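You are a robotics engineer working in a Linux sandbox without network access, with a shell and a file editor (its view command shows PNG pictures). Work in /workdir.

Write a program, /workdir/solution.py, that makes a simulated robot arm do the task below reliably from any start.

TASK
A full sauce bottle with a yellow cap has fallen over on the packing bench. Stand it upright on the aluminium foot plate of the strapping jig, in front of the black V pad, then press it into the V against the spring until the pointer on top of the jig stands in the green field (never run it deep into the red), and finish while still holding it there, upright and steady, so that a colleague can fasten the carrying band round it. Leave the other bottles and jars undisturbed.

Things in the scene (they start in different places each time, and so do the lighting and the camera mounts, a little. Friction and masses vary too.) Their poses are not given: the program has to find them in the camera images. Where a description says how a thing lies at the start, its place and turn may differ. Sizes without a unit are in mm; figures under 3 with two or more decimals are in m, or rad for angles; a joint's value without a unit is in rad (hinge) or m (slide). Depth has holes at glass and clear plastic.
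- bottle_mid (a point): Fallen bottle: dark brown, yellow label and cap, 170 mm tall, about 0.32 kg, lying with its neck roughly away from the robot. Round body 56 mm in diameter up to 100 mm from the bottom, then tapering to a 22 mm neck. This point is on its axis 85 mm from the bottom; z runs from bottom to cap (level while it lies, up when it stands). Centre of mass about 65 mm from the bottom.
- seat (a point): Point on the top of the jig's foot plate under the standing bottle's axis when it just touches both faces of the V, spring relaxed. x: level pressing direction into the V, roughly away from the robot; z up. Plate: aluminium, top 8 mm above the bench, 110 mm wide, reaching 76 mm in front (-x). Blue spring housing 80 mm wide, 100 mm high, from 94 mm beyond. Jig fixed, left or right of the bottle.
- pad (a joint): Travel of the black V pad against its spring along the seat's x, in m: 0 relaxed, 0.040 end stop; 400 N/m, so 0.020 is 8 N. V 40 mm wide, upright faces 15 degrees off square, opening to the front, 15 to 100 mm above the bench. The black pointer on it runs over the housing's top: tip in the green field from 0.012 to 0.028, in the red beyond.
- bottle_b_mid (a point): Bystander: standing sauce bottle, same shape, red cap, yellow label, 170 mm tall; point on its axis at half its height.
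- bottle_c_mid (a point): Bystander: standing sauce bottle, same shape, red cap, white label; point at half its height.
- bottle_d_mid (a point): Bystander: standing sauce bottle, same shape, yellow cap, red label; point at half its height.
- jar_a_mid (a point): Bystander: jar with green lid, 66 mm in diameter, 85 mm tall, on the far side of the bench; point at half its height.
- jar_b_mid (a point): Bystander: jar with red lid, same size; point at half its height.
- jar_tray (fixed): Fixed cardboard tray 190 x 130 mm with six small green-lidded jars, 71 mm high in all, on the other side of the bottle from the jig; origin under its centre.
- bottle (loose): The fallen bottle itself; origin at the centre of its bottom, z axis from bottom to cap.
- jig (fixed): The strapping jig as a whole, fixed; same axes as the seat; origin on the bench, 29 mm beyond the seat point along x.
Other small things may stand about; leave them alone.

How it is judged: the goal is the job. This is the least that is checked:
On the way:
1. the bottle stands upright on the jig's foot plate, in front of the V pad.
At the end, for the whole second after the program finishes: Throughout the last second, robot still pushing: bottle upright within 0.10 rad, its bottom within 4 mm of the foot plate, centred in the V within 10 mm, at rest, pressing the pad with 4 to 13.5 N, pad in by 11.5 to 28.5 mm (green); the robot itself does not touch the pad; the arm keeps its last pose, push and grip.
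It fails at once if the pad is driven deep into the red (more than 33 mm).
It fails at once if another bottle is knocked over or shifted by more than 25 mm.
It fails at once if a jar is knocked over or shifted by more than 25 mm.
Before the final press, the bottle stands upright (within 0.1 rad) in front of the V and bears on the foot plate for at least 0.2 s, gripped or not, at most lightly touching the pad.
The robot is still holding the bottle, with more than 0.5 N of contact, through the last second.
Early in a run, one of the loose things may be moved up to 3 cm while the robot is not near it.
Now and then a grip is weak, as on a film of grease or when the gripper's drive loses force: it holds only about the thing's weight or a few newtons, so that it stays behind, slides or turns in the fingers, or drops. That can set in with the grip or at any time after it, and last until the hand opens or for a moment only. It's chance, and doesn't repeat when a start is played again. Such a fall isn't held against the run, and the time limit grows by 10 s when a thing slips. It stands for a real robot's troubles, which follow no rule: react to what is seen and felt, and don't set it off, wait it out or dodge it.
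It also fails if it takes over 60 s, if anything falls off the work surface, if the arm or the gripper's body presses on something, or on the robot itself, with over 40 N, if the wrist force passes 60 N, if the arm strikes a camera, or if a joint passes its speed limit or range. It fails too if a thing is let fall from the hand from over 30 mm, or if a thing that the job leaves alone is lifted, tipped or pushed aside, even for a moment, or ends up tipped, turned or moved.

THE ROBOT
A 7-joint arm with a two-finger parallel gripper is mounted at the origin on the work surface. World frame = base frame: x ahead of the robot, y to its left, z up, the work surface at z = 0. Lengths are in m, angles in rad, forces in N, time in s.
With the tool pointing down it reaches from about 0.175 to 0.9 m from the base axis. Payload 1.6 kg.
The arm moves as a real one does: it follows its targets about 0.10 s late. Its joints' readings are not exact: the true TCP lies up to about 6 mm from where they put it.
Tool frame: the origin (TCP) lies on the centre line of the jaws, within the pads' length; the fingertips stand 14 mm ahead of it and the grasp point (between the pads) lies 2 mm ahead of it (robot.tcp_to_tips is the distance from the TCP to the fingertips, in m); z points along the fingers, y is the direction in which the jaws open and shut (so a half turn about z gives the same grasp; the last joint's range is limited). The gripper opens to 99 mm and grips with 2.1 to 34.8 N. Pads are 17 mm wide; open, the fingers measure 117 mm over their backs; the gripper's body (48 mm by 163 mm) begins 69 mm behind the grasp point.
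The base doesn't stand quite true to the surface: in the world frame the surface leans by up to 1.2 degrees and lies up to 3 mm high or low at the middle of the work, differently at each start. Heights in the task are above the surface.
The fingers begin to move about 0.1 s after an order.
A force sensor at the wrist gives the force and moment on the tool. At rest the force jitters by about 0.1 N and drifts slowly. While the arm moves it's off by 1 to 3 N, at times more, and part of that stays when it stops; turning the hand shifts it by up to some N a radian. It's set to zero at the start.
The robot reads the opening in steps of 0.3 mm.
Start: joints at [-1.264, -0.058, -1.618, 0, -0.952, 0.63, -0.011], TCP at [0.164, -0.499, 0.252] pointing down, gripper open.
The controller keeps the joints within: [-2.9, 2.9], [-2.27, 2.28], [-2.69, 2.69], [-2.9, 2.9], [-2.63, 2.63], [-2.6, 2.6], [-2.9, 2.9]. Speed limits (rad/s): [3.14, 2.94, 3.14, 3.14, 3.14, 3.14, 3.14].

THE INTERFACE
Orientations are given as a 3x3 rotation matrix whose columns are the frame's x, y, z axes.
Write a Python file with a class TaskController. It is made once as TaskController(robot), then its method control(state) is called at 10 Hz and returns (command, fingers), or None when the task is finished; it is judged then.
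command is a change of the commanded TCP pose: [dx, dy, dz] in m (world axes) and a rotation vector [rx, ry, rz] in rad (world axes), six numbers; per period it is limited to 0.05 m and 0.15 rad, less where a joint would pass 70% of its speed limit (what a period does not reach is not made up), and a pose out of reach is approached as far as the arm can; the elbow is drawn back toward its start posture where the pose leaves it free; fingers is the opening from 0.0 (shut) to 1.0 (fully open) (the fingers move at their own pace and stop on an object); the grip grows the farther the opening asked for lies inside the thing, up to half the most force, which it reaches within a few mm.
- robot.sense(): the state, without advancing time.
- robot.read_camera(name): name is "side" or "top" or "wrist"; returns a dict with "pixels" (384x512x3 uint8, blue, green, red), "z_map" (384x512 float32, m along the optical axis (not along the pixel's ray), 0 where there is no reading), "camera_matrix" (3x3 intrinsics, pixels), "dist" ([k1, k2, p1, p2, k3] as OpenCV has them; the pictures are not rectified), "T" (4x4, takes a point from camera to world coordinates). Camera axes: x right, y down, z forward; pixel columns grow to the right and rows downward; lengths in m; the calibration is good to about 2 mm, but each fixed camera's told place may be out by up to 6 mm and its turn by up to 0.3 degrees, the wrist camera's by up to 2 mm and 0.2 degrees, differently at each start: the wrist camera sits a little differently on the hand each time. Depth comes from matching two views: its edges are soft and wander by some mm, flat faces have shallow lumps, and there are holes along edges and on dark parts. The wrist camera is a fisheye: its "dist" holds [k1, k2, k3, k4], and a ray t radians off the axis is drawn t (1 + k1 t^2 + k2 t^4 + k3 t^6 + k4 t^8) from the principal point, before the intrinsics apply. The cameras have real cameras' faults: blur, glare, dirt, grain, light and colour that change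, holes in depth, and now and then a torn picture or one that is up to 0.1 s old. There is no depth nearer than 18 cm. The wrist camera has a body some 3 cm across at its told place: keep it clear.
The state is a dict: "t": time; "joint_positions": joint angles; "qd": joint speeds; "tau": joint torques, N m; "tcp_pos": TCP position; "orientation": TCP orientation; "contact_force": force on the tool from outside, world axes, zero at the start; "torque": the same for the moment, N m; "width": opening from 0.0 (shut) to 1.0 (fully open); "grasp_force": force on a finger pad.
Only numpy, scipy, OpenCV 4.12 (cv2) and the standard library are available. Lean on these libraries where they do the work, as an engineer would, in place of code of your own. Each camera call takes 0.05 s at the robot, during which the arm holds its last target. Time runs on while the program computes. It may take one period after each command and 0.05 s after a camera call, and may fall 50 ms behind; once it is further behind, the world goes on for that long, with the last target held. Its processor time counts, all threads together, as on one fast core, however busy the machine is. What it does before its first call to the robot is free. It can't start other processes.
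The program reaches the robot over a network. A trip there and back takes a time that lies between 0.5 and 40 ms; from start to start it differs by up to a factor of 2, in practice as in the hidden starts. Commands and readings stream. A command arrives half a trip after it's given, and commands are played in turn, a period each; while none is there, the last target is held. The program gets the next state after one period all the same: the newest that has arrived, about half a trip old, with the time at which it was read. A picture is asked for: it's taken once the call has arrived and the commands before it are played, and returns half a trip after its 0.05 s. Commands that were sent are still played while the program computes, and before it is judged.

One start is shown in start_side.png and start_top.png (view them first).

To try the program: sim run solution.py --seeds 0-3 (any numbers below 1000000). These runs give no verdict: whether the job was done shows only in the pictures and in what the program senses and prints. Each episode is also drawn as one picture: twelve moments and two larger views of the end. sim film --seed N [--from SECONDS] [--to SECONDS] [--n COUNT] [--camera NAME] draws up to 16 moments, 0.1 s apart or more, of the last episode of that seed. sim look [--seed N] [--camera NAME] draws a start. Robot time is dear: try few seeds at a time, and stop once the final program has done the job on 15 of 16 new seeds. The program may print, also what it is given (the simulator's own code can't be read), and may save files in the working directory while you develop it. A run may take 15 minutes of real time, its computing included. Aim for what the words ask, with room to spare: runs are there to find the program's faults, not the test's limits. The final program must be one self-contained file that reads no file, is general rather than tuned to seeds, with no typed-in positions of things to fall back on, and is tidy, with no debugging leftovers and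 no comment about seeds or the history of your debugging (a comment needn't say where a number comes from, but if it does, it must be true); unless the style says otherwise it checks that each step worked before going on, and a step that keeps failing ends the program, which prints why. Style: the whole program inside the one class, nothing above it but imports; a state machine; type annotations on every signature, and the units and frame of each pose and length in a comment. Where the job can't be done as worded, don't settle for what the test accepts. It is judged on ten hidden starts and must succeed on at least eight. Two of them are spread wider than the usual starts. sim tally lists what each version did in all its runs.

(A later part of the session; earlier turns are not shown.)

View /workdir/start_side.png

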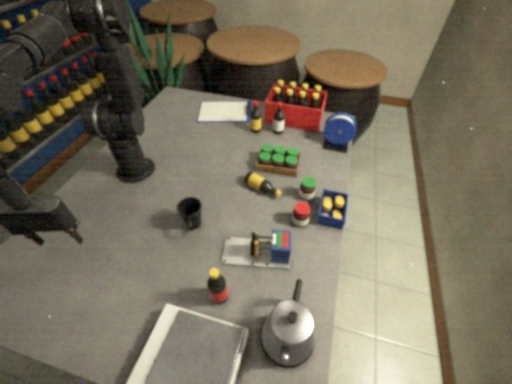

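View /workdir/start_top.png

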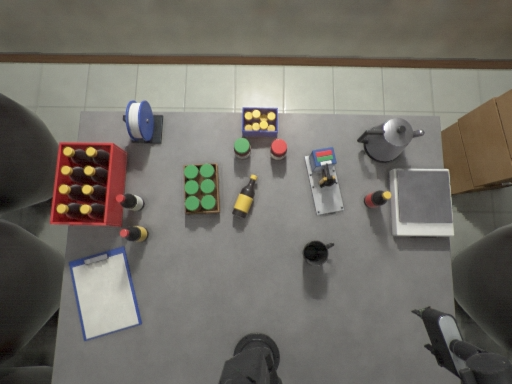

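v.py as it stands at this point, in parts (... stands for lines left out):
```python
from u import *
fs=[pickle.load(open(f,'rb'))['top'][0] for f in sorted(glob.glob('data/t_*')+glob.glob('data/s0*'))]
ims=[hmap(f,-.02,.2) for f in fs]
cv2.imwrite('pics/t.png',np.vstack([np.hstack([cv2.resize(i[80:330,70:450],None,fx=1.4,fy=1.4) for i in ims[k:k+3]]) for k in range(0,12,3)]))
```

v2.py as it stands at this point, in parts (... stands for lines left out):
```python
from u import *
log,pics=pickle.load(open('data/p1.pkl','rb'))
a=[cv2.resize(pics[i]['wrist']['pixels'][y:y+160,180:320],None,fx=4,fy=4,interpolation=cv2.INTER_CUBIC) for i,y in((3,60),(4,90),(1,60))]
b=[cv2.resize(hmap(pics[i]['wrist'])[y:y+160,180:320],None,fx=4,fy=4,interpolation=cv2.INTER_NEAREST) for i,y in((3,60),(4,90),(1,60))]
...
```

```bash
cd /workdir; cat > solution.py <<'E'
from collections.abc import Generator
from itertools import product
from typing import Any

import cv2
import numpy as np
from scipy.optimize import least_squares, minimize
from scipy.spatial import cKDTree
from scipy.spatial.transform import Rotation


class TaskController:
    """Stands the fallen bottle on the strapping jig and presses it into the V.

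    The bottle is gripped at its centre of mass with the hand leaning back, so
    that a quarter turn stands it up with the hand behind it, ready to push.

    A state machine: each state_* method yields one command per period and
    returns the next state's name.

        survey -> inspect_jig -> inspect_bottle -> grip -> carry -> set_down
        -> press -> verify.  After a slip: release -> (search) -> inspect_bottle.

    Units are m, rad, N and s.  Frames and poses:
      world   the robot's base frame.
      bench   the world frame levelled on the measured surface (z = 0 on it).
              Everything is in this frame unless a comment names another.
      tool    origin at the TCP, z along the fingers, y across the jaws.
      jig     origin on the bench under the seat, x into the V, z up.
      hand pose    [x, y, z, yaw, pitch] of the TCP; pitch 0 points down, and a
                   positive pitch swings the fingers toward the heading `yaw`.
      jig pose     [x, y, yaw] of the jig frame.
      bottle pose  2 x 3: the centre of its bottom, and its unit axis to the cap.
    """

    Array = np.ndarray
    View = dict[str, Any]
    Command = tuple[np.ndarray, float]
    Steps = Generator[Command, None, Any]

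    PERIOD = 0.1  # s
    MAX_TRIES = 5  # entries into any one state
    UP = np.array([0.0, 0.0, 1.0])

    # Arm: each joint's axis and the link after it (m), in that joint's frame.
    JOINT_AXES = np.array([[0, 0, 1], [0, 1, 0], [0, -1, 0], [0, 0, 1],
                           [0, -1, 0], [0, 1, 0], [0, 0, 1]], float)
    LINKS = np.array([[0, 0, 0.279], [0, 0, 0.3605], [0, 0.0135, 0], [0, -0.0075, 0.4678],
                      [0, 0, 0.1323], [0, 0, 0], [0, 0, 0.2844]])
    # rad; the two wrist bends are kept well short of folding onto the forearm.
    JOINT_RANGE = np.array([2.8, 2.15, 2.62, 2.8, 1.6, 1.5, 2.8])
    JOINT_SPEED = 1.7  # rad/s, peak
    FULL_OPENING = 0.099  # m
    OPEN, SHUT = 0.86, 0.0  # finger commands
    GRASP_AHEAD = 0.002  # m, tool z of the grasp point

    # Bottle (m; heights along its axis from the bottom).
    RADIUS = 0.028
    CAP_RADIUS = 0.0122
    LABEL_SPAN = (0.021, 0.083)
    CAP_SPAN = (0.154, 0.170)
    GRIP_HEIGHT = 0.067

    # Jig (m, jig frame); coloured patches on its top are (x from, x to, y from, y to).
    PLATE_TOP = 0.008
    SCALE_TOP = 0.1015
    PLATE = (-0.076, 0.165, -0.055, 0.055)
    HOUSING = (0.094, 0.154, -0.040, 0.040)
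    V_PAD = (0.023, 0.094, -0.022, 0.022)
    WHITE_FIELD = (0.094, 0.111, -0.021, 0.021)
    GREEN_FIELD = (0.111, 0.128, -0.031, 0.031)
    RED_FIELD = (0.128, 0.148, -0.031, 0.031)
    YELLOW_TABS = ((0.037, 0.050, 0.010, 0.022), (0.037, 0.050, -0.022, -0.010))
    SPRING = 400.0  # N/m
    PAD_GOAL = 0.020  # m of pad travel, the middle of the green field
    STAND_X = -0.016  # m, jig x at which the bottle is stood up
    GATE_X = -0.050  # m, jig x at which it lines up with the V

    CARRY_GAP = 0.024  # m between the carried bottle's bottom and the bench
    ROOMY = 0.025  # m of clearance beyond which more is not sought
    BUMP = 12.0  # N of force change that stops a move

    def __init__(self, robot: Any) -> None:
        self.robot = robot
        self.now: dict[str, Any] = {}  # the newest robot state (world frame)
        self.bench = np.eye(4)  # bench frame -> world frame
        self.hand = np.zeros(5)  # commanded hand pose
        self.sent = (np.zeros(3), np.eye(3))  # commanded TCP position and axes, world frame
        self.fingers = 1.0
        self.jig = np.zeros(3)  # jig pose
        self.bottle = np.zeros((2, 3))  # bottle pose when last seen at rest
        self.held: np.ndarray | None = None  # bottle pose in the tool frame while gripped
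        self.grip_width = 0.0  # m, the opening just after gripping
        self.route: list[np.ndarray] = []  # hand poses: above the grasp, grasp, then the carry
        self.turning = False  # the route only lays the bottle down in a handier way
        self.travel = 0.0  # m of pad travel reached by the press
        self.free_force = np.zeros(3)  # N, the sensor's reading before the pad is touched
        self.clutter = np.zeros((0, 3))  # points of everything but jig, bottle and robot
        self.clutter_tree = cKDTree(self.clutter)
        self.jig_tree = cKDTree(self.clutter)
        self.rays: dict[str, np.ndarray] = {}
        self.hand_balls = self.make_hand_balls()
        self.scale_points, self.scale_colours = self.make_jig_template()
        self.entries: dict[str, int] = {}
        self.reason = ""  # the latest setback
        self.steps: TaskController.Steps | None = self.state_survey()

    # ------------------------------------------------------------ state machine

    def control(self, state: dict[str, Any]) -> Command | None:
        self.now = state
        while self.steps is not None:
            try:
                return next(self.steps)
            except StopIteration as finished:
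                self.enter(finished.value)
        return None

    def enter(self, name: str) -> None:
        self.entries[name] = self.entries.get(name, 0) + 1
        if name == "done":
            self.steps = None
        elif name == "failed" or self.entries[name] > self.MAX_TRIES:
            print(f"Giving up: {self.reason}.")
            self.steps = None
        else:
            self.steps = getattr(self, "state_" + name)()

    def setback(self, reason: str, next_state: str) -> str:
        self.reason = reason
        print(f"{self.now['t']:.1f} s: {reason}")
        return next_state

    def state_survey(self) -> Steps:
        """Finds the bench, the jig, the bottle and all obstacles from above."""
        self.sent = (self.now["tcp_pos"].copy(), self.now["orientation"].copy())
        self.hand = self.measured_hand()
        yield from self.wait(0.1)
        view = self.look("top")
        jig, bottle = self.find_jig(view), self.find_bottle(view, None)
        if jig is None or bottle is None:
            return self.setback(f"the {'jig' if jig is None else 'bottle'} is not in view", "survey")
        self.jig, self.bottle = jig, bottle
        self.map_obstacles(view)
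        self.map_obstacles(self.look("top"))
        self.fingers = self.OPEN
        return "inspect_jig"

    def state_inspect_jig(self) -> Steps:
        """Measures the seat with the wrist camera, from another angle if there is glare."""
        # Viewpoints: jig x (m), height (m) and pitch of the hand.
        views = ((-0.02, 0.17, 0.35), (0.02, 0.18, 0.0), (-0.03, 0.18, 0.6))
        x, z, pitch = views[(self.entries["inspect_jig"] - 1) % len(views)]
        if not (yield from self.travel_to(np.r_[self.on_jig(x, z), self.jig[2], pitch])):
            return self.setback("the way to the jig is blocked", "inspect_jig")
        fits = [self.fit_jig(self.look("wrist", level=first), self.jig) for first in (True, False)]
        good = [pose for pose, score in fits if score > 0.7]
        if not good:
            return self.setback("the wrist camera cannot make out the jig", "inspect_jig")
        self.jig = np.mean(good, axis=0)
        self.map_obstacles(self.look("top"))
        return "inspect_bottle"

    def state_inspect_bottle(self) -> Steps:
        """Measures the bottle with the wrist camera and plans the grasp and the carry."""
        centre = self.grip_point(self.bottle)
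        heading = np.arctan2(centre[1], centre[0])
        if self.is_standing(self.bottle):
            yaw = self.jig[2] if self.on_plate(centre) else heading
            viewpoint = self.backed_off(np.r_[centre, yaw, 0.7], 0.11)
        else:
            viewpoint = np.r_[centre[:2] - 0.03 * self.direction(heading)[:2], 0.145, heading, 0.0]
        if not (yield from self.travel_to(viewpoint)):
            return self.setback("the way to the bottle is blocked", "search")
        bottle = yield from self.see_resting_bottle()
        if bottle is None:
            return self.setback("the bottle is not where it was expected", "search")
        self.bottle = bottle
        if np.linalg.norm(self.grip_point(bottle) - centre) > 0.05:
            return self.setback("the bottle has moved", "inspect_bottle")
        if not self.plan_route():
            return self.setback("no clear way to grip and carry the bottle", "search")
        return "grip"

    def state_grip(self) -> Steps:
        """Takes a last look from just short of the grasp, then moves in and grips."""
        if not (yield from self.travel_to(self.route[0])):
            return self.setback("the way to the grasp is blocked", "search")
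        bottle, score = self.fit_bottle(self.look("wrist"), self.bottle, resting=True)
        shift = self.grip_point(bottle) - self.grip_point(self.bottle)
        if score < 0.6 or np.linalg.norm(shift) > 0.010:
            return self.setback("the bottle is not under the hand", "inspect_bottle")
        self.bottle = bottle
        for pose in self.route[1:3]:
            pose[:3] += shift
        if not (yield from self.move(self.route[1], speed=0.12, bump=7.0)):
            return self.setback("the hand touched something on its way to the grasp", "release")
        self.fingers = self.SHUT
        widths = []
        while len(widths) < 20 and not (len(widths) > 4 and np.ptp(widths[-3:]) < 0.0005):
            yield from self.wait(self.PERIOD)
            widths.append(self.opening())
        self.grip_width = self.opening()
        if abs(self.grip_width - 2 * self.RADIUS) > 0.005:
            return self.setback("the fingers did not close on the bottle's body", "release")
        self.held = self.to_tool(self.bottle)
        return "carry"

    def state_carry(self) -> Steps:
        """Lifts the bottle and turns it on its way, low down, checking the grip at each stop."""
        for pose in self.route[2:]:
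            if not (yield from self.move(pose, speed=0.22)):
                return self.setback("the grip failed or the bottle met something", "release")
            if not (yield from self.still_held()):
                return self.setback("the bottle slipped in the fingers", "release")
        return "release" if self.turning else "set_down"

    def state_set_down(self) -> Steps:
        """Stands the bottle on the foot plate in front of the V."""
        stand = self.on_jig(self.STAND_X, self.PLATE_TOP)
        above = self.hand_for_upright(stand + 0.014 * self.UP, self.jig[2])
        if not (yield from self.move(above, speed=0.1)):
            return self.setback("the grip failed over the foot plate", "release")
        if not (yield from self.lower_to(self.PLATE_TOP)):
            return self.setback("the bottle did not come to bear on the foot plate", "release")
        yield from self.wait(0.3)
        if not (yield from self.still_held()) or self.lean() > 0.07:
            return self.setback("the bottle does not stand upright in the fingers", "release")
        return "press"

    def state_press(self) -> Steps:
        """Slides the bottle into the V until force and position both say mid-green."""
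        forward = self.direction(self.jig[2])
        step = 0.0015  # m per period
        free = []
        while True:
            seen = self.to_jig(self.carried_bottle()[0])[0]
            if seen < -0.005:
                free.append(self.force())
                self.free_force = np.mean(free[-4:], axis=0)
            felt = (self.free_force - self.force()) @ forward / self.SPRING
            under_way = (self.hand - self.measured_hand())[:3] @ forward
            self.travel = (seen + felt) / 2
            left = min(self.PAD_GOAL - self.travel, 0.026 - max(seen, felt)) - under_way
            if not self.grip_is_sound():
                return self.setback("the grip failed during the press", "release")
            if left < 0.0003:
                return "verify"
            yield self.command(self.hand + np.r_[min(step, left) * forward, 0, 0])

    def state_verify(self) -> Steps:
        """Checks the spring's force, the grip and the bottle's pose before finishing."""
        yield from self.wait(0.4)
        if not (yield from self.still_held()) or self.lean() > 0.08:
            return self.setback("the bottle slipped during the press", "release")
        yield from self.wait(self.PERIOD)
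        push = (self.free_force - self.force()) @ self.direction(self.jig[2])
        if not 5.0 < push < 11.0 or not self.grip_is_sound():
            return self.setback(f"the pad pushes back with {push:.1f} N", "release")
        print(f"Holding the bottle in the V: {push:.1f} N, pad in by about {1000 * self.travel:.0f} mm.")
        return "done"

    def state_release(self) -> Steps:
        """Puts down whatever is still in the hand, opens it and draws back."""
        placed = self.held is None
        if self.held is not None and self.opening() > 0.015:
            placed = yield from self.put_down()
        self.held = None
        self.fingers = self.OPEN
        yield from self.wait(0.8)
        if self.hand[4] > 0.3:
            yield from self.move(self.backed_off(self.hand, 0.08), speed=0.15)
        else:
            yield from self.move(self.hand + [0, 0, 0.08, 0, 0], speed=0.15)
        return "inspect_bottle" if placed else "search"

    def state_search(self) -> Steps:
        """Looks for a lost bottle with all cameras, from a new lookout each time."""
        last = self.grip_point(self.bottle)
        swing = (0.0, -0.7, 0.7)[(self.entries["search"] - 1) % 3]
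        heading = np.arctan2(last[1], last[0]) + swing
        yield from self.travel_to(np.r_[0.32 * self.direction(heading)[:2], 0.27, heading, 0.0])
        for name in ("wrist", "top", "side"):
            bottle = self.find_bottle(self.look(name), last)
            if bottle is not None:
                self.bottle = bottle
                return "inspect_bottle"
        return self.setback("the bottle is nowhere to be seen", "search")

    # ------------------------------------------------------- handling the bottle

    def see_resting_bottle(self) -> Steps:
        """Returns the bottle's pose once two wrist pictures agree on it, else None."""
        previous = None
        for attempt in range(8):
            view = self.look("wrist", level=attempt == 0)
            bottle = self.find_bottle(view, self.grip_point(self.bottle))
            if bottle is None and previous is None and attempt >= 2:
                break
            if bottle is not None and previous is not None:
                if np.linalg.norm(self.grip_point(bottle) - self.grip_point(previous)) < 0.002:
                    return bottle
            previous = bottle
            yield from self.wait(0.1 if attempt == 0 else 0.4)
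        return None

    def grip_is_sound(self) -> bool:
        return abs(self.opening() - self.grip_width) < 0.003 and self.now["grasp_force"] > 8.0

    def see_held_bottle(self) -> Steps:
        """Returns the gripped bottle's pose in the tool frame as seen now, or None."""
        for _ in range(3):
            view = self.look("wrist")
            expected = self.carried_bottle()
            bottle, score = self.fit_bottle(view, expected, resting=False)
            if score < 0.75:
                fits = [self.fit_bottle(view, guess, resting=False) for guess in self.held_guesses(view)]
                for other, other_score in fits:
                    if other_score > score:
                        bottle, score = other, other_score
            if score > 0.6:
                return self.to_tool(bottle)
            yield from self.wait(self.PERIOD)
        return None

    def still_held(self) -> Steps:
        """Returns whether the bottle sits in the fingers as it was gripped."""
        seen = yield from self.see_held_bottle()
        if seen is None or not self.grip_is_sound():
            return False
        slid = np.linalg.norm(self.grip_point(seen) - self.grip_point(self.held))
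        return slid < 0.006 and np.linalg.norm(seen[1] - self.held[1]) < 0.07

    def lower_to(self, floor: float) -> Steps:
        """Lowers the bottle onto a surface at height `floor`; returns whether it was felt."""
        near = self.hand.copy()
        near[2] -= max(0.0, self.lowest_point() - floor - 0.006)
        if not (yield from self.move(near, speed=0.06, bump=6.0, watch_grip=False)):
            return True
        rest = self.force()[2]
        while self.lowest_point() > floor - 0.007:
            yield self.command(self.hand - [0, 0, 0.0006, 0, 0])
            if self.force()[2] - rest > 2.2:
                yield self.command(np.r_[self.hand[:2], self.measured_hand()[2], self.hand[3:]])
                return True
        return False

    def put_down(self) -> Steps:
        """Sets the bottle down upright or level, whichever is nearer; returns whether it did."""
        yield from self.wait(0.2)
        pressed = self.to_jig(self.carried_bottle()[0])
        if self.on_plate(self.carried_bottle()[0]) and pressed[0] > self.STAND_X + 0.004:
            back = (self.STAND_X - pressed[0]) * self.direction(self.jig[2])
            yield from self.move(self.hand + np.r_[back, 0, 0], speed=0.04, watch_grip=False)
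        seen = yield from self.see_held_bottle()
        if seen is not None:
            self.held = seen
            upright_pitch = np.arctan2(-seen[1, 0], -seen[1, 2])
            pitch = upright_pitch - (0 if self.lean() < 0.9 else np.pi / 2)
            pose = np.r_[self.hand[:4], np.clip(pitch, -1.0, 1.25)]
            if abs(pose[4] - self.hand[4]) > 0.12:
                pose[2] += max(0.0, self.PLATE_TOP + 0.004 - self.lowest_point(pose))
                yield from self.move(pose, speed=0.1, watch_grip=False)
        floor = self.PLATE_TOP if self.on_plate(self.carried_bottle()[0]) else 0.0
        if self.lowest_point() > floor + 0.001:
            yield from self.lower_to(floor)
        self.bottle = self.carried_bottle()
        return seen is not None

    def carried_bottle(self, hand: Array | None = None) -> Array:
        """The gripped bottle's pose for a hand pose (by default the measured one)."""
        hand = self.measured_hand() if hand is None else hand
        return self.held @ self.hand_axes(hand).T + [hand[:3], np.zeros(3)]

    def to_tool(self, bottle: Array) -> Array:
        hand = self.measured_hand()
        return (bottle - [hand[:3], np.zeros(3)]) @ self.hand_axes(hand)

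    def lean(self) -> float:
        """The gripped bottle's angle from upright."""
        return float(np.arccos(np.clip(self.carried_bottle()[1, 2], -1, 1)))

    def lowest_point(self, hand: Array | None = None) -> float:
        """Height of the gripped bottle's lowest point."""
        base, axis = self.carried_bottle(hand)
        sine = np.hypot(axis[0], axis[1])
        rims = ((0.0, self.RADIUS), (0.100, self.RADIUS), (self.CAP_SPAN[1], self.CAP_RADIUS))
        return min(base[2] + along * axis[2] - radius * sine for along, radius in rims)

    def hand_for_upright(self, base: Array, yaw: float) -> Array:
        """The hand pose that holds the bottle upright with its bottom at `base`."""
        hand = np.r_[0, 0, 0, yaw, np.arctan2(-self.held[1, 0], -self.held[1, 2])]
        hand[:3] = base - self.hand_axes(hand) @ self.held[0]
        return hand

    def grip_point(self, bottle: Array) -> Array:
        return bottle[0] + self.GRIP_HEIGHT * bottle[1]

    @staticmethod
    def is_standing(bottle: Array) -> bool:
        return bool(bottle[1, 2] > 0.7)

    # ----------------------------------------------------------------- planning

    def plan_route(self) -> bool:
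        """Chooses the grasp and carry with most room; returns whether there is one."""
        for self.turning, routes in ((False, self.routes_to_jig()), (True, self.routes_to_turn())):
            ranked = []
            for cost, route in routes:
                room = self.route_clearance(route)
                if room > 0.003:
                    ranked.append((cost - min(room, self.ROOMY), len(ranked), route))
            for _, _, route in sorted(ranked)[:24]:
                ending = [] if self.turning else [self.final_pose(route)]
                if self.joint_path([self.hand, *route, *ending]) is not None:
                    self.route = route
                    return True
        return False

    def grasp_poses(self, yaw: float, pitch: float) -> list[Array]:
        """Hand poses short of the grasp and at the grasp of the resting bottle."""
        grasp = self.backed_off(np.r_[self.grip_point(self.bottle), yaw, pitch], self.GRASP_AHEAD)
        if self.is_standing(self.bottle):
            return [self.backed_off(grasp, 0.06), grasp]
        return [grasp + [0, 0, 0.06, 0, 0], grasp]

    def routes_to_jig(self) -> Generator[tuple[float, list[Array]], None, None]:
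        """Yields (cost, route) from the grasp to an upright pose before the V; cost in m of room."""
        base, axis = self.bottle
        standing = self.is_standing(self.bottle)
        for pitch in (0.85, 0.72, 0.6, 0.98, 1.1):  # of the hand once the bottle stands
            cost = 0.02 * abs(pitch - 0.85)
            if standing and self.on_plate(base):
                start = self.grasp_poses(self.jig[2], pitch)
                yield cost, [*start, start[1] + [0, 0, 0.010, 0, 0]]
                continue
            if standing:
                yaws = self.jig[2] + np.array([0.0, -0.6, 0.6])
            else:
                yaws = [np.arctan2(axis[1], axis[0])]
            for yaw, extra, detour in product(yaws, (0.0, 0.04, 0.11), (False, True)):
                start = self.grasp_poses(yaw, pitch if standing else pitch - np.pi / 2)
                lifted = start[1] + [0, 0, (self.CARRY_GAP if standing else 0.036) + extra, 0, 0]
                height = self.GRIP_HEIGHT + self.CARRY_GAP + extra
                gate = np.r_[self.on_jig(self.GATE_X, height), self.jig[2], pitch]
                carry = [lifted, gate]
                if detour:  # draw back toward the robot before going sideways
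                    back = max(0.03, self.to_jig(lifted[:3])[0] - self.GATE_X)
                    via = np.r_[lifted[:2] - back * self.direction(self.jig[2])[:2], (lifted + gate)[2:] / 2]
                    carry.insert(1, via)
                yield cost + 0.12 * extra + 0.004 * detour, start + carry

    def routes_to_turn(self) -> Generator[tuple[float, list[Array]], None, None]:
        """Yields (cost, route) that lay a badly placed bottle down with its neck more outward."""
        if self.is_standing(self.bottle):
            return
        neck = np.arctan2(self.bottle[1, 1], self.bottle[1, 0])
        yaw = (neck + np.pi / 2) % np.pi - np.pi / 2
        turn = -np.clip(neck, -2.2, 2.2)
        shifts = (0.0, -0.06, 0.06, -0.12, 0.12)  # m
        for dx, dy, extra in product(shifts, shifts, (0.0, 0.08)):
            start = self.grasp_poses(yaw, 0.0)
            lifted = start[1] + [0, 0, self.CARRY_GAP + extra, 0, 0]
            turned = lifted + [dx, dy, 0, turn, 0]
            if np.hypot(*turned[:2]) > 0.38 and not self.on_plate(turned[:3], margin=0.07):
                lowered = turned - [0, 0, extra + 0.012, 0, 0]
                yield 0.03 * np.hypot(dx, dy) + 0.12 * extra, [*start, lifted, turned, lowered]

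    def final_pose(self, route: list[Array]) -> Array:
        """Roughly the hand pose at the end of the press that follows a route."""
        return np.r_[self.on_jig(self.PAD_GOAL, self.PLATE_TOP + self.GRIP_HEIGHT), route[-1][3:]]

    def route_clearance(self, route: list[Array]) -> float:
        """The least distance between obstacles and the hand or its load along a route."""
        grasp = route[1]
        base, axis = (self.bottle - [grasp[:3], np.zeros(3)]) @ self.hand_axes(grasp)
        loaded = np.vstack([self.hand_balls, self.bottle_balls(base, axis)])
        trees = [self.clutter_tree, self.jig_tree]
        if self.is_standing(self.bottle) and self.on_plate(self.bottle[0]):
            trees = [self.clutter_tree]
        room = self.clearance(route[:3], self.hand_balls, trees)
        if len(route) > 3:
            # The bottle may start out touching something, but must then move clear.
            room = min(room, self.clearance(route[2:], self.hand_balls, trees),
                       self.clearance(route[2:], loaded, trees) + 0.002)
        if not self.turning:
            room = min(room, self.clearance([route[-1], self.final_pose(route)], loaded, trees[:1]))
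        return room

    def clearance(self, poses: list[Array], balls: Array, trees: list[cKDTree]) -> float:
        """Least gap between point sets and balls (tool frame x, y, z, radius) along hand poses."""
        path = self.sample_path(poses)
        centres = balls[:, :3] @ self.hand_axes(path).transpose(0, 2, 1) + path[:, None, :3]
        gap = np.inf
        for tree in trees:
            for radius in np.unique(balls[:, 3]):
                distance, _ = tree.query(centres[:, balls[:, 3] == radius],
                                         distance_upper_bound=radius + self.ROOMY)
                gap = min(gap, distance.min() - radius)
        return float(gap)

    @staticmethod
    def sample_path(poses: list[Array]) -> Array:
        """Hand poses at most 25 mm and 0.15 rad apart along straight legs."""
        path = [poses[0][None]]
        for a, b in zip(poses, poses[1:]):
            count = 1 + int(max(np.linalg.norm((b - a)[:3]) / 0.025, np.linalg.norm((b - a)[3:]) / 0.15))
            path.append(np.linspace(a, b, count + 1)[1:])
        return np.vstack(path)

    @staticmethod
    def make_hand_balls() -> Array:
        """Balls (tool frame x, y, z, radius) that fill fingers, body, camera and wrist."""
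        fingers = product([0.0], [-0.043, 0.043], [0.005, -0.015, -0.035, -0.055], [0.009])
        body = product([-0.012, 0.012], np.linspace(-0.07, 0.07, 7), [-0.079, -0.105, -0.13], [0.013])
        camera = [(-0.070, 0.0, -0.135, 0.022), (-0.045, 0.0, -0.135, 0.022)]
        wrist = [(0.0, 0.0, -0.17, 0.045), (0.0, 0.0, -0.21, 0.045), (0.0, 0.0, -0.284, 0.075)]
        return np.array([*fingers, *body, *camera, *wrist])

    def bottle_balls(self, base: Array, axis: Array) -> Array:
        """Balls (x, y, z, radius) that fill a bottle, in the frame of `base` and `axis`."""
        along = np.array([0.020, 0.045, 0.070, 0.095, 0.135, 0.160])
        return np.c_[base + along[:, None] * axis, [self.RADIUS] * 4 + [self.CAP_RADIUS] * 2]

    def arm(self, joints: Array) -> tuple[Array, Array, Array]:
        """Joint origins followed by the TCP, the TCP's axes and the Jacobian (world frame)."""
        axes, points, spins = np.eye(3), [np.zeros(3)], []
        for angle, axis, link in zip(joints, self.JOINT_AXES, self.LINKS):
            spins.append(axes @ axis)
            axes = axes @ cv2.Rodrigues(angle * axis)[0]
            points.append(points[-1] + axes @ link)
        points, spins = np.array(points), np.array(spins)
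        return points, axes, np.vstack([np.cross(spins, points[-1] - points[:-1]).T, spins.T])

    def joint_path(self, poses: list[Array]) -> Array | None:
        """Predicts the joint angles along hand poses; None if the arm cannot follow."""
        path = [self.now["joint_positions"]]
        for pose in self.sample_path(poses):
            position, axes = self.to_world(pose)
            joints = path[-1]
            for _ in range(2):
                points, reached, jacobian = self.arm(joints)
                error = np.r_[position - points[-1], cv2.Rodrigues(axes @ reached.T)[0].ravel()]
                joints = joints + jacobian.T @ np.linalg.solve(jacobian @ jacobian.T + 1e-4 * np.eye(6), error)
            if np.linalg.norm(error[:3]) > 0.02 or np.any(np.abs(joints) > self.JOINT_RANGE):
                return None
            path.append(joints)
        return np.array(path[1:])

    # ------------------------------------------------------------------- motion

    def command(self, hand: Array) -> Command:
        """The command that takes the arm's target to a hand pose."""
        position, axes = self.to_world(hand)
        turn = Rotation.from_matrix(axes @ self.sent[1].T).as_rotvec()
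        change = np.r_[position - self.sent[0], turn]
        self.hand, self.sent = hand, (position, axes)
        return change, self.fingers

    def wait(self, seconds: float) -> Steps:
        for _ in range(round(seconds / self.PERIOD)):
            yield self.command(self.hand)

    def move(self, goal: Array, speed: float, bump: float = BUMP, watch_grip: bool = True,
             settle: bool = True) -> Steps:
        """Moves straight to a hand pose (peak `speed` in m/s); returns whether it got there."""
        start, force = self.hand, self.force()
        joints = self.joint_path([start, goal])
        if joints is None:
            return False
        sweep = np.abs(np.diff(joints, axis=0)).max() * (len(joints) - 1)
        seconds = np.pi / 2 * max(np.linalg.norm((goal - start)[:3]) / speed,
                                  np.linalg.norm((goal - start)[3:]) / 1.1, sweep / self.JOINT_SPEED)
        count = max(3, int(np.ceil(seconds / self.PERIOD)))
        shares = (1 - np.cos(np.linspace(0, np.pi, count + 1)[1:])) / 2
        for share in np.r_[shares, np.ones(3 if settle else 0)]:
            yield self.command(start + share * (goal - start))
            if np.linalg.norm(self.force() - force) > bump:
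                yield self.command(self.measured_hand())
                return False
            if watch_grip and self.held is not None and not self.grip_is_sound():
                return False
        if settle and np.linalg.norm((self.measured_hand() - goal)[:3]) > 0.006:
            yield from self.wait(0.3)
            self.hand = self.measured_hand()
            self.sent = self.to_world(self.hand)
            return bool(np.linalg.norm((self.hand - goal)[:3]) < 0.006)
        return True

    def travel_to(self, goal: Array) -> Steps:
        """Takes the empty hand to a pose, over the top if need be; returns whether it got there."""
        base, axis = self.bottle
        spine = base + np.linspace(0.0, self.CAP_SPAN[1], 12)[:, None] * axis
        trees = [self.clutter_tree, self.jig_tree, cKDTree(spine)]
        needed = min(self.ROOMY, *(self.clearance([end], self.hand_balls, trees) for end in (self.hand, goal)))
        for height in (0.0, 0.16, 0.23, 0.30):
            over = [np.r_[end[:2], height, end[3:]] for end in (self.hand, goal) if end[2] < height]
            poses = [self.hand, *over, goal]
            if self.clearance(poses, self.hand_balls, trees) > needed - 0.005 and self.joint_path(poses) is not None:
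                for pose in poses[1:]:
                    if not (yield from self.move(pose, speed=0.42, settle=pose is goal)):
                        return False
                return True
        return False

    # ------------------------------------------------------ frames and readings

    @staticmethod
    def hand_axes(hand: Array) -> Array:
        """The tool's axes for a hand pose, or for an array of them."""
        angles = np.stack([hand[..., 3], np.pi - hand[..., 4]], axis=-1)
        return Rotation.from_euler("ZY", angles).as_matrix()

    @staticmethod
    def direction(yaw: float) -> Array:
        return np.array([np.cos(yaw), np.sin(yaw), 0.0])

    def backed_off(self, hand: Array, distance: float) -> Array:
        return hand - np.r_[distance * self.hand_axes(hand)[:, 2], 0, 0]

    def to_world(self, hand: Array) -> tuple[Array, Array]:
        """A hand pose as TCP position and axes in the world frame."""
        return self.bench[:3, :3] @ hand[:3] + self.bench[:3, 3], self.bench[:3, :3] @ self.hand_axes(hand)

    def measured_hand(self) -> Array:
        axes = self.bench[:3, :3].T @ self.now["orientation"]
        yaw = np.arctan2(-axes[0, 1], axes[1, 1])
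        pitch = np.arctan2(axes[:, 2] @ self.direction(yaw), -axes[2, 2])
        yaw = self.hand[3] + (yaw - self.hand[3] + np.pi) % (2 * np.pi) - np.pi
        return np.r_[(self.now["tcp_pos"] - self.bench[:3, 3]) @ self.bench[:3, :3], yaw, pitch]

    def force(self) -> Array:
        return self.now["contact_force"] @ self.bench[:3, :3]

    def opening(self) -> float:
        return self.now["width"] * self.FULL_OPENING

    def on_jig(self, x: float, z: float) -> Array:
        """The point (x, 0, z) of the jig frame."""
        return np.r_[self.jig[:2], z] + x * self.direction(self.jig[2])

    def to_jig(self, points: Array) -> Array:
        return (points - np.r_[self.jig[:2], 0.0]) @ cv2.Rodrigues(self.jig[2] * self.UP)[0]

    @staticmethod
    def from_jig(points: Array, jig: Array) -> Array:
        return points @ Rotation.from_euler("z", jig[2]).as_matrix().T + np.r_[jig[:2], 0.0]

    @staticmethod
    def inside(points: Array, patch: tuple[float, ...], margin: float = 0.0) -> Array:
        x, y = points[..., 0], points[..., 1]
        return (x > patch[0] - margin) & (x < patch[1] + margin) & (y > patch[2] - margin) & (y < patch[3] + margin)

    def on_plate(self, point: Array, margin: float = 0.0) -> bool:
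        return bool(self.inside(self.to_jig(point), self.PLATE, margin))

    # ------------------------------------------------------------------ cameras

    def look(self, name: str, level: bool = False) -> View:
        """Takes a picture; adds its pose "T" and its depth "points" in the bench frame.

        A fixed camera is always levelled on the surface it sees itself, which cancels
        its depth bias.  With `level`, a wrist picture renews the bench frame.
        """
        view = dict(self.robot.read_camera(name), name=name)
        view["dist"] = np.asarray(view["dist"], float)
        if name not in self.rays:
            self.rays[name] = self.pixel_rays(view)
        local = self.rays[name] * np.where(view["z_map"] > 0, view["z_map"], np.nan)[..., None]
        frame = self.bench
        if name != "wrist":
            frame = self.fit_surface(view, local, np.array([0.45, 0.0]), 0.35)
        elif level:
            frame = self.bench = self.fit_surface(view, local, view["T"][:2, 3], 0.25)
            self.hand = np.r_[(self.sent[0] - frame[:3, 3]) @ frame[:3, :3], self.hand[3:]]
        view["T"] = np.linalg.inv(frame) @ view["T"]
        view["points"] = local @ view["T"][:3, :3].T.astype(np.float32) + view["T"][:3, 3].astype(np.float32)
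        view["colour"] = self.balanced(view)
        return view

    @staticmethod
    def pixel_rays(view: View) -> Array:
        """Each pixel's ray in the camera frame, scaled to z = 1."""
        rows, columns = view["z_map"].shape
        pixels = np.mgrid[:rows, :columns][::-1].transpose(1, 2, 0).astype(float)
        matrix, dist = view["camera_matrix"], view["dist"]
        if view["name"] == "wrist":
            drawn = (pixels - matrix[:2, 2]) / np.diag(matrix)[:2]
            radius = np.maximum(np.linalg.norm(drawn, axis=-1), 1e-9)
            angles = np.linspace(0.0, 1.5, 300)
            angle = np.interp(radius, angles * np.polyval([*dist[::-1], 1.0], angles ** 2), angles)
            flat = drawn * (np.tan(angle) / radius)[..., None]
        else:
            flat = cv2.undistortPoints(pixels.reshape(-1, 1, 2), matrix, dist).reshape(rows, columns, 2)
        return np.dstack([flat, np.ones((rows, columns))]).astype(np.float32)

    def fit_surface(self, view: View, local: Array, centre: Array, reach: float) -> Array:
        """The bench frame from depth points (camera frame) within `reach` of a world (x, y)."""
        points = local[::3, ::3].reshape(-1, 3) @ view["T"][:3, :3].T + view["T"][:3, 3]
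        points = points[(np.abs(points[:, 2]) < 0.035) & (np.linalg.norm(points[:, :2] - centre, axis=1) < reach)]
        if len(points) < 300:
            return self.bench
        design = np.c_[points[:, :2], np.ones(len(points))]
        keep = np.ones(len(points), bool)
        for _ in range(6):
            plane = np.linalg.lstsq(design[keep], points[keep, 2], rcond=None)[0]
            error = np.abs(design @ plane - points[:, 2])
            keep = error < 2.5 * np.median(error)
        frame = np.eye(4)
        frame[:3, :3] = cv2.Rodrigues(np.array([plane[1], -plane[0], 0.0]))[0]
        frame[2, 3] = plane[2]
        return frame

    @staticmethod
    def balanced(view: View) -> Array:
        """The picture as floats, white-balanced on the grey bench."""
        image = cv2.GaussianBlur(view["pixels"].astype(np.float32), (0, 0), 0.6)
        surface = image[::3, ::3][np.abs(view["points"][::3, ::3, 2]) < 0.008]
        if len(surface) > 100:
            grey = np.median(surface, axis=0) + 1.0
            image *= grey.mean() / grey
        return image

    @staticmethod
    def project(view: View, points: Array) -> Array:
        """Pixel positions of bench-frame points (N x 3)."""
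        local = ((points - view["T"][:3, 3]) @ view["T"][:3, :3])[:, None]
        lens = cv2.fisheye if view["name"] == "wrist" else cv2
        return lens.projectPoints(local, np.zeros(3), np.zeros(3), view["camera_matrix"], view["dist"])[0][:, 0]

    def sample(self, view: View, image: Array, points: Array) -> Array:
        """An image's values where bench-frame points appear in it."""
        where = self.project(view, points).astype(np.float32)[None]
        return cv2.remap(image, where, None, cv2.INTER_LINEAR, borderMode=cv2.BORDER_REPLICATE)[0]

    def blobs(self, view: View, mask: Array) -> list[tuple[Array, float]]:
        """Each blob of a mask as its unit ray (bench frame) and its solid angle (sr)."""
        _, _, stats, centres = cv2.connectedComponentsWithStats(mask.astype(np.uint8))
        found = []
        for area, (column, row) in zip(stats[1:, cv2.CC_STAT_AREA], centres[1:]):
            if area >= 6:
                ray = view["T"][:3, :3] @ self.rays[view["name"]][round(row), round(column)]
                found.append((ray / np.linalg.norm(ray), area / view["camera_matrix"][0, 0] ** 2))
        return found

    def blobs_at(self, view: View, mask: Array, height: float, areas: tuple[float, float]) -> list[Array]:
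        """Where blobs lie if they are at `height`; only those in reach and of a fitting area (m^2)."""
        eye, found = view["T"][:3, 3], []
        for ray, solid_angle in self.blobs(view, mask):
            distance = (height - eye[2]) / min(ray[2], -1e-6)
            point = eye + distance * ray
            if areas[0] < solid_angle * distance ** 2 < areas[1] and 0.15 < np.hypot(*point[:2]) < 0.9:
                found.append(point)
        return found

    @staticmethod
    def hue_mask(view: View, low: float, high: float) -> Array:
        """Clearly coloured pixels with a hue from `low` to `high` degrees."""
        hue, saturation, value = cv2.split(cv2.cvtColor(view["colour"], cv2.COLOR_BGR2HSV))
        return ((hue - low) % 360 < high - low) & (saturation > 0.2) & (saturation * value > 18)

    def map_obstacles(self, view: View) -> None:
        """Adds what a top picture shows, other than robot, jig and bottle, to the obstacles."""
        points = view["points"]
        tall = (points[..., 2] > 0.022) & (np.abs(points[..., 0] - 0.45) < 0.45) & (np.abs(points[..., 1]) < 0.65)
        found = points[tall].astype(float)
        links = self.arm(self.now["joint_positions"])[0]
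        skeleton = np.linspace(links[:-1], links[1:], 12).reshape(-1, 3)
        robot = np.zeros(tall.shape, np.uint8)
        robot[tall] = (found[:, 2] > 0.23) | (cKDTree(skeleton).query(found)[0] < 0.095)
        found = points[tall & (cv2.dilate(robot, np.ones((11, 11), np.uint8)) == 0)].astype(float)
        found = found[~self.inside(self.to_jig(found), (0.02, 0.16, -0.04, 0.04), 0.018) | (found[:, 2] > 0.13)]
        moved = self.find_bottle(view, None)
        for base, axis in (self.bottle, self.bottle if moved is None else moved):
            along = np.clip((found - base) @ axis, 0.0, self.CAP_SPAN[1])
            offset = found - base - along[:, None] * axis
            reach = np.interp(along, [0.11, 0.15], [0.043, 0.027])
            found = found[(np.linalg.norm(offset[:, :2], axis=1) > reach) | (found[:, 2] > 0.07)]
        columns = np.vstack([found - drop * self.UP for drop in np.arange(0.0, 0.2, 0.015)])
        cell = 0.006  # m
        cells = np.round(np.vstack([self.clutter, columns[columns[:, 2] > 0.01]]) / cell).astype(np.int64)
        self.clutter = cell * cells[np.unique(cells @ [1 << 40, 1 << 20, 1], return_index=True)[1]]
        self.clutter_tree = cKDTree(self.clutter)
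        grid = np.mgrid[0.023:0.16:0.008, -0.04:0.041:0.004, 0.014:0.111:0.012].reshape(3, -1).T
        solid = self.inside(grid, self.HOUSING, 0.001) | self.inside(grid, self.V_PAD, 0.001)
        self.jig_tree = cKDTree(self.from_jig(grid[solid], self.jig))

    # ----------------------------------------------------------- seeing the jig

    def make_jig_template(self) -> tuple[Array, Array]:
        """Points on the jig's top (jig frame) and their chroma."""
        x, y = np.mgrid[0.0285:0.164:0.001, -0.0495:0.05:0.001]
        points = np.dstack([x, y, np.full_like(x, self.SCALE_TOP)])
        picture = np.full(points.shape, 128, np.float32)
        blue, white, green, red, yellow = (170, 80, 40), (220,) * 3, (80, 170, 60), (60, 60, 200), (50, 180, 210)
        patches = (self.HOUSING, self.WHITE_FIELD, self.GREEN_FIELD, self.RED_FIELD, *self.YELLOW_TABS)
        for patch, colour in zip(patches, (blue, white, green, red, yellow, yellow)):
            picture[self.inside(points, patch)] = colour
        chroma = cv2.GaussianBlur(self.chroma(picture), (0, 0), 1.5)
        # The housing's blue sides would shift its outline, so only its top counts.
        used = self.inside(points, self.HOUSING, -0.002) | self.inside(points, (0.028, 0.058, -0.032, 0.032))
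        used[1::2] = used[:, 1::2] = False
        return points[used], chroma[used] / np.linalg.norm(chroma[used])

    @staticmethod
    def chroma(image: Array) -> Array:
        """Red-green and yellow-blue contrast, squashed so that glare and shade matter little."""
        blue, green, red = cv2.split(image)
        contrast = np.dstack([red - green, 0.58 * (red + green - 2 * blue)])
        return contrast / (np.linalg.norm(contrast, axis=-1, keepdims=True) + 40.0)

    def fit_jig(self, view: View, guess: Array) -> tuple[Array, float]:
        """Refines a jig pose by matching its coloured top; returns it with a correlation."""
        chroma = self.chroma(view["colour"])
        pivot = 0.12  # m, jig x about which the search turns

        def pose(change: Array) -> Array:
            yaw = guess[2] + change[2] / pivot
            swing = pivot * (self.direction(guess[2]) - self.direction(yaw))
            return np.r_[guess[:2] + change[:2] + swing[:2], yaw]

        def mismatch(change: Array) -> float:
            seen = self.sample(view, chroma, self.from_jig(self.scale_points, pose(change)))
            return -float(np.sum(seen * self.scale_colours) / (np.linalg.norm(seen) + 1e-9))

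        starts = np.array(list(product((-0.01, 0.0, 0.01), (-0.01, 0.0, 0.01), (-0.02, 0.0, 0.02))))
        start = min(starts, key=mismatch)
        simplex = start + 0.006 * np.vstack([np.zeros(3), np.eye(3)])
        best = minimize(mismatch, start, method="Nelder-Mead",
                        options={"initial_simplex": simplex, "xatol": 2e-4, "fatol": 1e-3})
        return pose(best.x), -best.fun

    def find_jig(self, view: View) -> Array | None:
        """Finds the jig by its green field with the red one just beyond."""
        greens = self.blobs_at(view, self.hue_mask(view, 90, 175), self.SCALE_TOP, (3e-4, 2.5e-3))
        reds = self.blobs_at(view, self.hue_mask(view, 325, 380), self.SCALE_TOP, (3e-4, 2.5e-3))
        best, best_score = None, 0.6
        for green, red in product(greens, reds):
            if 0.010 < np.linalg.norm(red - green) < 0.030:
                yaw = np.arctan2(*(red - green)[1::-1])
                seat = green - np.mean(self.GREEN_FIELD[:2]) * self.direction(yaw)
                jig, score = self.fit_jig(view, np.r_[seat[:2], yaw])
                if score > best_score:
                    best, best_score = jig, score
        return best

    # -------------------------------------------------------- seeing the bottle

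    def yellow(self, view: View) -> tuple[Array, Array]:
        """The yellow mask and the signed distance to its edge (pixels), cached in the view."""
        if "yellow" not in view:
            blue, green, red = cv2.split(view["colour"])
            strength = np.minimum(red, green) - blue
            mask = self.hue_mask(view, 38, 75) & (strength > 0.4 * cv2.dilate(strength, np.ones((5, 5))))
            mask = cv2.morphologyEx(mask.astype(np.uint8), cv2.MORPH_CLOSE, np.ones((3, 3), np.uint8))
            outside = cv2.distanceTransform(1 - mask, cv2.DIST_L2, 5)
            within = cv2.distanceTransform(mask, cv2.DIST_L2, 5)
            distance = np.where(mask > 0, 0.5 - within, outside - 0.5)
            view["yellow"] = mask, cv2.GaussianBlur(distance, (0, 0), 0.8)
        return view["yellow"]

    def outline(self, view: View, bottle: Array) -> Array:
        """Points on the outlines of label and cap as the camera sees them (2 x N x 3)."""
        base, axis = bottle
        height = (view["T"][:3, 3] - base) @ axis
        near = view["T"][:3, 3] - base - height * axis
        distance = np.linalg.norm(near)
        near, side = near / distance, np.cross(axis, near) / distance
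        outlines = []
        for (low, high), radius in ((self.LABEL_SPAN, self.RADIUS), (self.CAP_SPAN, self.CAP_RADIUS)):
            edge = np.arccos(min(radius / distance, 1.0))
            front, back = np.linspace(-edge, edge, 12), np.linspace(edge, 2 * np.pi - edge, 12)
            sees_top = radius == self.CAP_RADIUS and height > high
            angles = np.r_[front, back if sees_top else front, [edge] * 6, [-edge] * 6][:, None]
            flank = np.linspace(low, high, 8)[1:-1]
            along = np.r_[[low] * 12, [high] * 12, flank, flank][:, None]
            outlines.append(base + along * axis + radius * (np.cos(angles) * near + np.sin(angles) * side))
        return np.array(outlines)

    def unhidden(self, view: View, points: Array) -> Array:
        """Which points the gripper's body and fingers do not hide from the camera."""
        if view["name"] != "wrist":
            return np.ones(points.shape[:-1], bool)
        hand = self.measured_hand()
        eye = (view["T"][:3, 3] - hand[:3]) @ self.hand_axes(hand)
        local = (points - hand[:3]) @ self.hand_axes(hand)
        at_body = eye + (local - eye) * ((-0.067 - eye[2]) / np.maximum(local[..., 2:] - eye[2], 1e-3))
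        behind_body = (at_body[..., 0] > -0.026) & (local[..., 2] > -0.067)
        by_finger = (local[..., 0] > -0.012) & (local[..., 2] < 0.016) & (np.abs(local[..., 1]) > 0.02)
        return ~behind_body & ~by_finger

    def fit_bottle(self, view: View, guess: Array, resting: bool) -> tuple[Array, float]:
        """Refines a bottle pose on the yellow outlines and the label's depth.

        Returns the pose and the share of the outlines that lies on yellow edges.
        """
        mask, distance = self.yellow(view)
        centre = self.grip_point(guess)
        across = np.linalg.svd(guess[1:])[2][1:]
        visible = self.unhidden(view, self.outline(view, guess))
        if visible.sum(axis=1).min() < 4:
            return guess, 0.0
        label = view["points"][cv2.erode(mask, np.ones((3, 3), np.uint8)) > 0]
        label = label[np.linalg.norm(label - centre, axis=1) < 0.06] if resting else label[:0]
        label = label[::len(label) // 40 + 1]

        def pose(change: Array) -> Array:
            axis = guess[1] + change[3:] @ across / 0.1
            axis /= np.linalg.norm(axis)
            return np.array([centre + change[:3] - self.GRIP_HEIGHT * axis, axis])

        def edge_errors(bottle: Array) -> Array:
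            return self.sample(view, distance, self.outline(view, bottle).reshape(-1, 3)).reshape(2, -1)

        def errors(change: Array) -> Array:
            bottle = pose(change)
            terms = [edge_errors(bottle)[visible]]
            if view["name"] == "wrist":
                radii = np.linalg.norm(np.cross(label - bottle[0], bottle[1]), axis=1)
                terms.append((radii - self.RADIUS) / 0.002)
            if resting:  # it keeps close to the height and slope of the guess
                slope = bottle[1] - guess[1]
                terms.append(np.tile([change[2] / 0.003, slope[2] / 0.02], 8))
                terms.append(np.tile(slope[:2] / 0.01, 8) * self.is_standing(guess))
            return np.concatenate(terms)

        def slopes(change: Array) -> Array:
            here = errors(change)
            return np.array([errors(change + nudge) - here for nudge in 5e-4 * np.eye(5)]).T / 5e-4

        best = least_squares(errors, np.zeros(5), slopes, loss="soft_l1", x_scale=0.005, max_nfev=12, ftol=1e-3)
        bottle = pose(best.x)
        tolerance = 1.5 if resting else 3.0  # pixels
        on_edge = (np.abs(edge_errors(bottle)) < tolerance) & visible
        return bottle, float(np.mean(on_edge.sum(axis=1) / visible.sum(axis=1)))

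    def find_bottle(self, view: View, last: Array | None) -> Array | None:
        """Finds the bottle lying anywhere, or standing near the point `last` if that is given."""
        mask, _ = self.yellow(view)
        cap_areas, label_areas = (1.2e-4, 1.2e-3), (1.2e-3, 6e-3)  # m^2
        guesses = []
        for label, cap in product(self.blobs_at(view, mask, 0.042, label_areas),
                                  self.blobs_at(view, mask, 0.032, cap_areas)):
            span = (cap - label) * [1, 1, 0]
            if 0.085 < np.linalg.norm(span) < 0.14:
                axis = span / np.linalg.norm(span)
                guesses.append([np.r_[cap[:2], self.RADIUS] - np.mean(self.CAP_SPAN) * axis, axis])
        if last is not None:
            for cap in self.blobs_at(view, mask, 0.167, cap_areas):
                if np.linalg.norm((cap - last)[:2]) < 0.15:
                    guesses.append([np.r_[cap[:2], self.PLATE_TOP * self.on_plate(cap, 0.02)], self.UP])
        best, best_score = None, 0.7
        for guess in np.array(guesses):
            bottle, score = self.fit_bottle(view, guess, resting=True)
            if score > best_score and abs(self.grip_point(bottle)[2] - self.grip_point(guess)[2]) < 0.012:
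                best, best_score = bottle, score
        return best

    def held_guesses(self, view: View) -> list[Array]:
        """Poses of a slipped bottle that still runs between the pads, one for each possible cap."""
        pads, guesses = self.measured_hand()[:3], []
        for ray, solid_angle in self.blobs(view, self.yellow(view)[0]):
            cap = view["T"][:3, 3] + ray * np.sqrt(5.5e-4 / solid_angle)  # the cap shows about 550 mm^2
            if 0.04 < np.linalg.norm(cap - pads) < 0.17:
                axis = (cap - pads) / np.linalg.norm(cap - pads)
                guesses.append(np.array([cap - np.mean(self.CAP_SPAN) * axis, axis]))
        return guesses
E
cat > off.py <<'E'
from u import *
import time
from solution import TaskController as TC
class Rob:
    def read_camera(s,n): return s.f
def mk(st):
    r=Rob();c=TC(r);c.now=st;c.sent=(st['tcp_pos'],st['orientation']);c.hand=c.measured_hand();return r,c
def draw(c,v,b=None,j=None,s=3):
    im=cv2.resize(v['pixels'],None,fx=s,fy=s,interpolation=cv2.INTER_CUBIC)
    if b is not None:
        o=c.outline(v,b);vis=c.unhidden(v,o).ravel()
        for p,k in zip(c.project(v,o.reshape(-1,3)),vis): cv2.circle(im,tuple(np.int32((p+.5)*s)),1,(0,0,255) if k else (255,0,0),-1)
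    if j is not None:
        for q in (c.HOUSING,c.GREEN_FIELD,c.RED_FIELD,*c.YELLOW_TABS):
            P=np.array([[q[0],q[2]],[q[1],q[2]],[q[1],q[3]],[q[0],q[3]]]);P=np.c_[P,[c.SCALE_TOP]*4]
            cv2.polylines(im,[np.int32((c.project(v,c.from_jig(P,j))+.5)*s)],True,(255,0,255),1)
    return im
E
cat > v.py <<'E'
from off import *
ims=[]
for fn in sorted(glob.glob('data/t_*')+glob.glob('data/s0*')):
    d=pickle.load(open(fn,'rb'));r,c=mk(d['st']);r.f=d['top'][0]
    t=time.time();v=c.look('top');t1=time.time();j=c.find_jig(v);t2=time.time();b=c.find_bottle(v,None);t3=time.time()
    print(j,c.fit_jig(v,j)[1] if j is not None else 0,None if b is None else (b.ravel(),c.fit_bottle(v,b,True)[1]))
    ims.append(draw(c,v,b,j)[390:720,440:1100])
    if j is None or b is None: continue
    c.jig,c.bottle=j,b;t4=time.time();c.map_obstacles(v);t5=time.time()
    ok=c.plan_route();t6=time.time()
    print('   ',ok,c.turning,len(c.route),c.route[-1] if ok else 0,round(c.route_clearance(c.route),4) if ok else 0,len(c.clutter),np.round([t1-t,t2-t1,t3-t2,t5-t4,t6-t5],2))
    r.f=d['side'][0];v=c.look('side');b2=c.find_bottle(v,c.grip_point(b));print('    side',None if b2 is None else (b2-b).ravel())
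cv2.imwrite('pics/t.png',np.vstack([np.hstack(ims[k:k+3]) for k in range(0,12,3)]))
log,pics=pickle.load(open('data/p1.pkl','rb'))
for p in pics:
    r,c=mk(p['st']);r.f=p['wrist'];v=c.look('wrist',True);j,s=c.fit_jig(v,np.array([.545,.27,-.22]));b=c.find_bottle(v,None)
    print(j,s,None if b is None else (b.ravel(),c.fit_bottle(v,b,True)[1]))
E
OMP_NUM_THREADS=1 OPENBLAS_NUM_THREADS=1 python3 v.py
```

View /workdir/pics/t.png

```text
Traceback (most recent call last):
  File "/workdir/v.py", line 5, in <module>
    t=time.time();v=c.look('top');t1=time.time();j=c.find_jig(v);t2=time.time();b=c.find_bottle(v,None);t3=time.time()
                                                   ~~~~~~~~~~^^^
  File "/workdir/solution.py", line 842, in find_jig
    jig, score = self.fit_jig(view, np.r_[seat[:2], yaw])
                 ~~~~~~~~~~~~^^^^^^^^^^^^^^^^^^^^^^^^^^^^
  File "/workdir/solution.py", line 817, in fit_jig
    def pose(change: Array) -> Array:
                     ^^^^^
NameError: name 'Array' is not defined. Did you mean: 'self.Array'?
```

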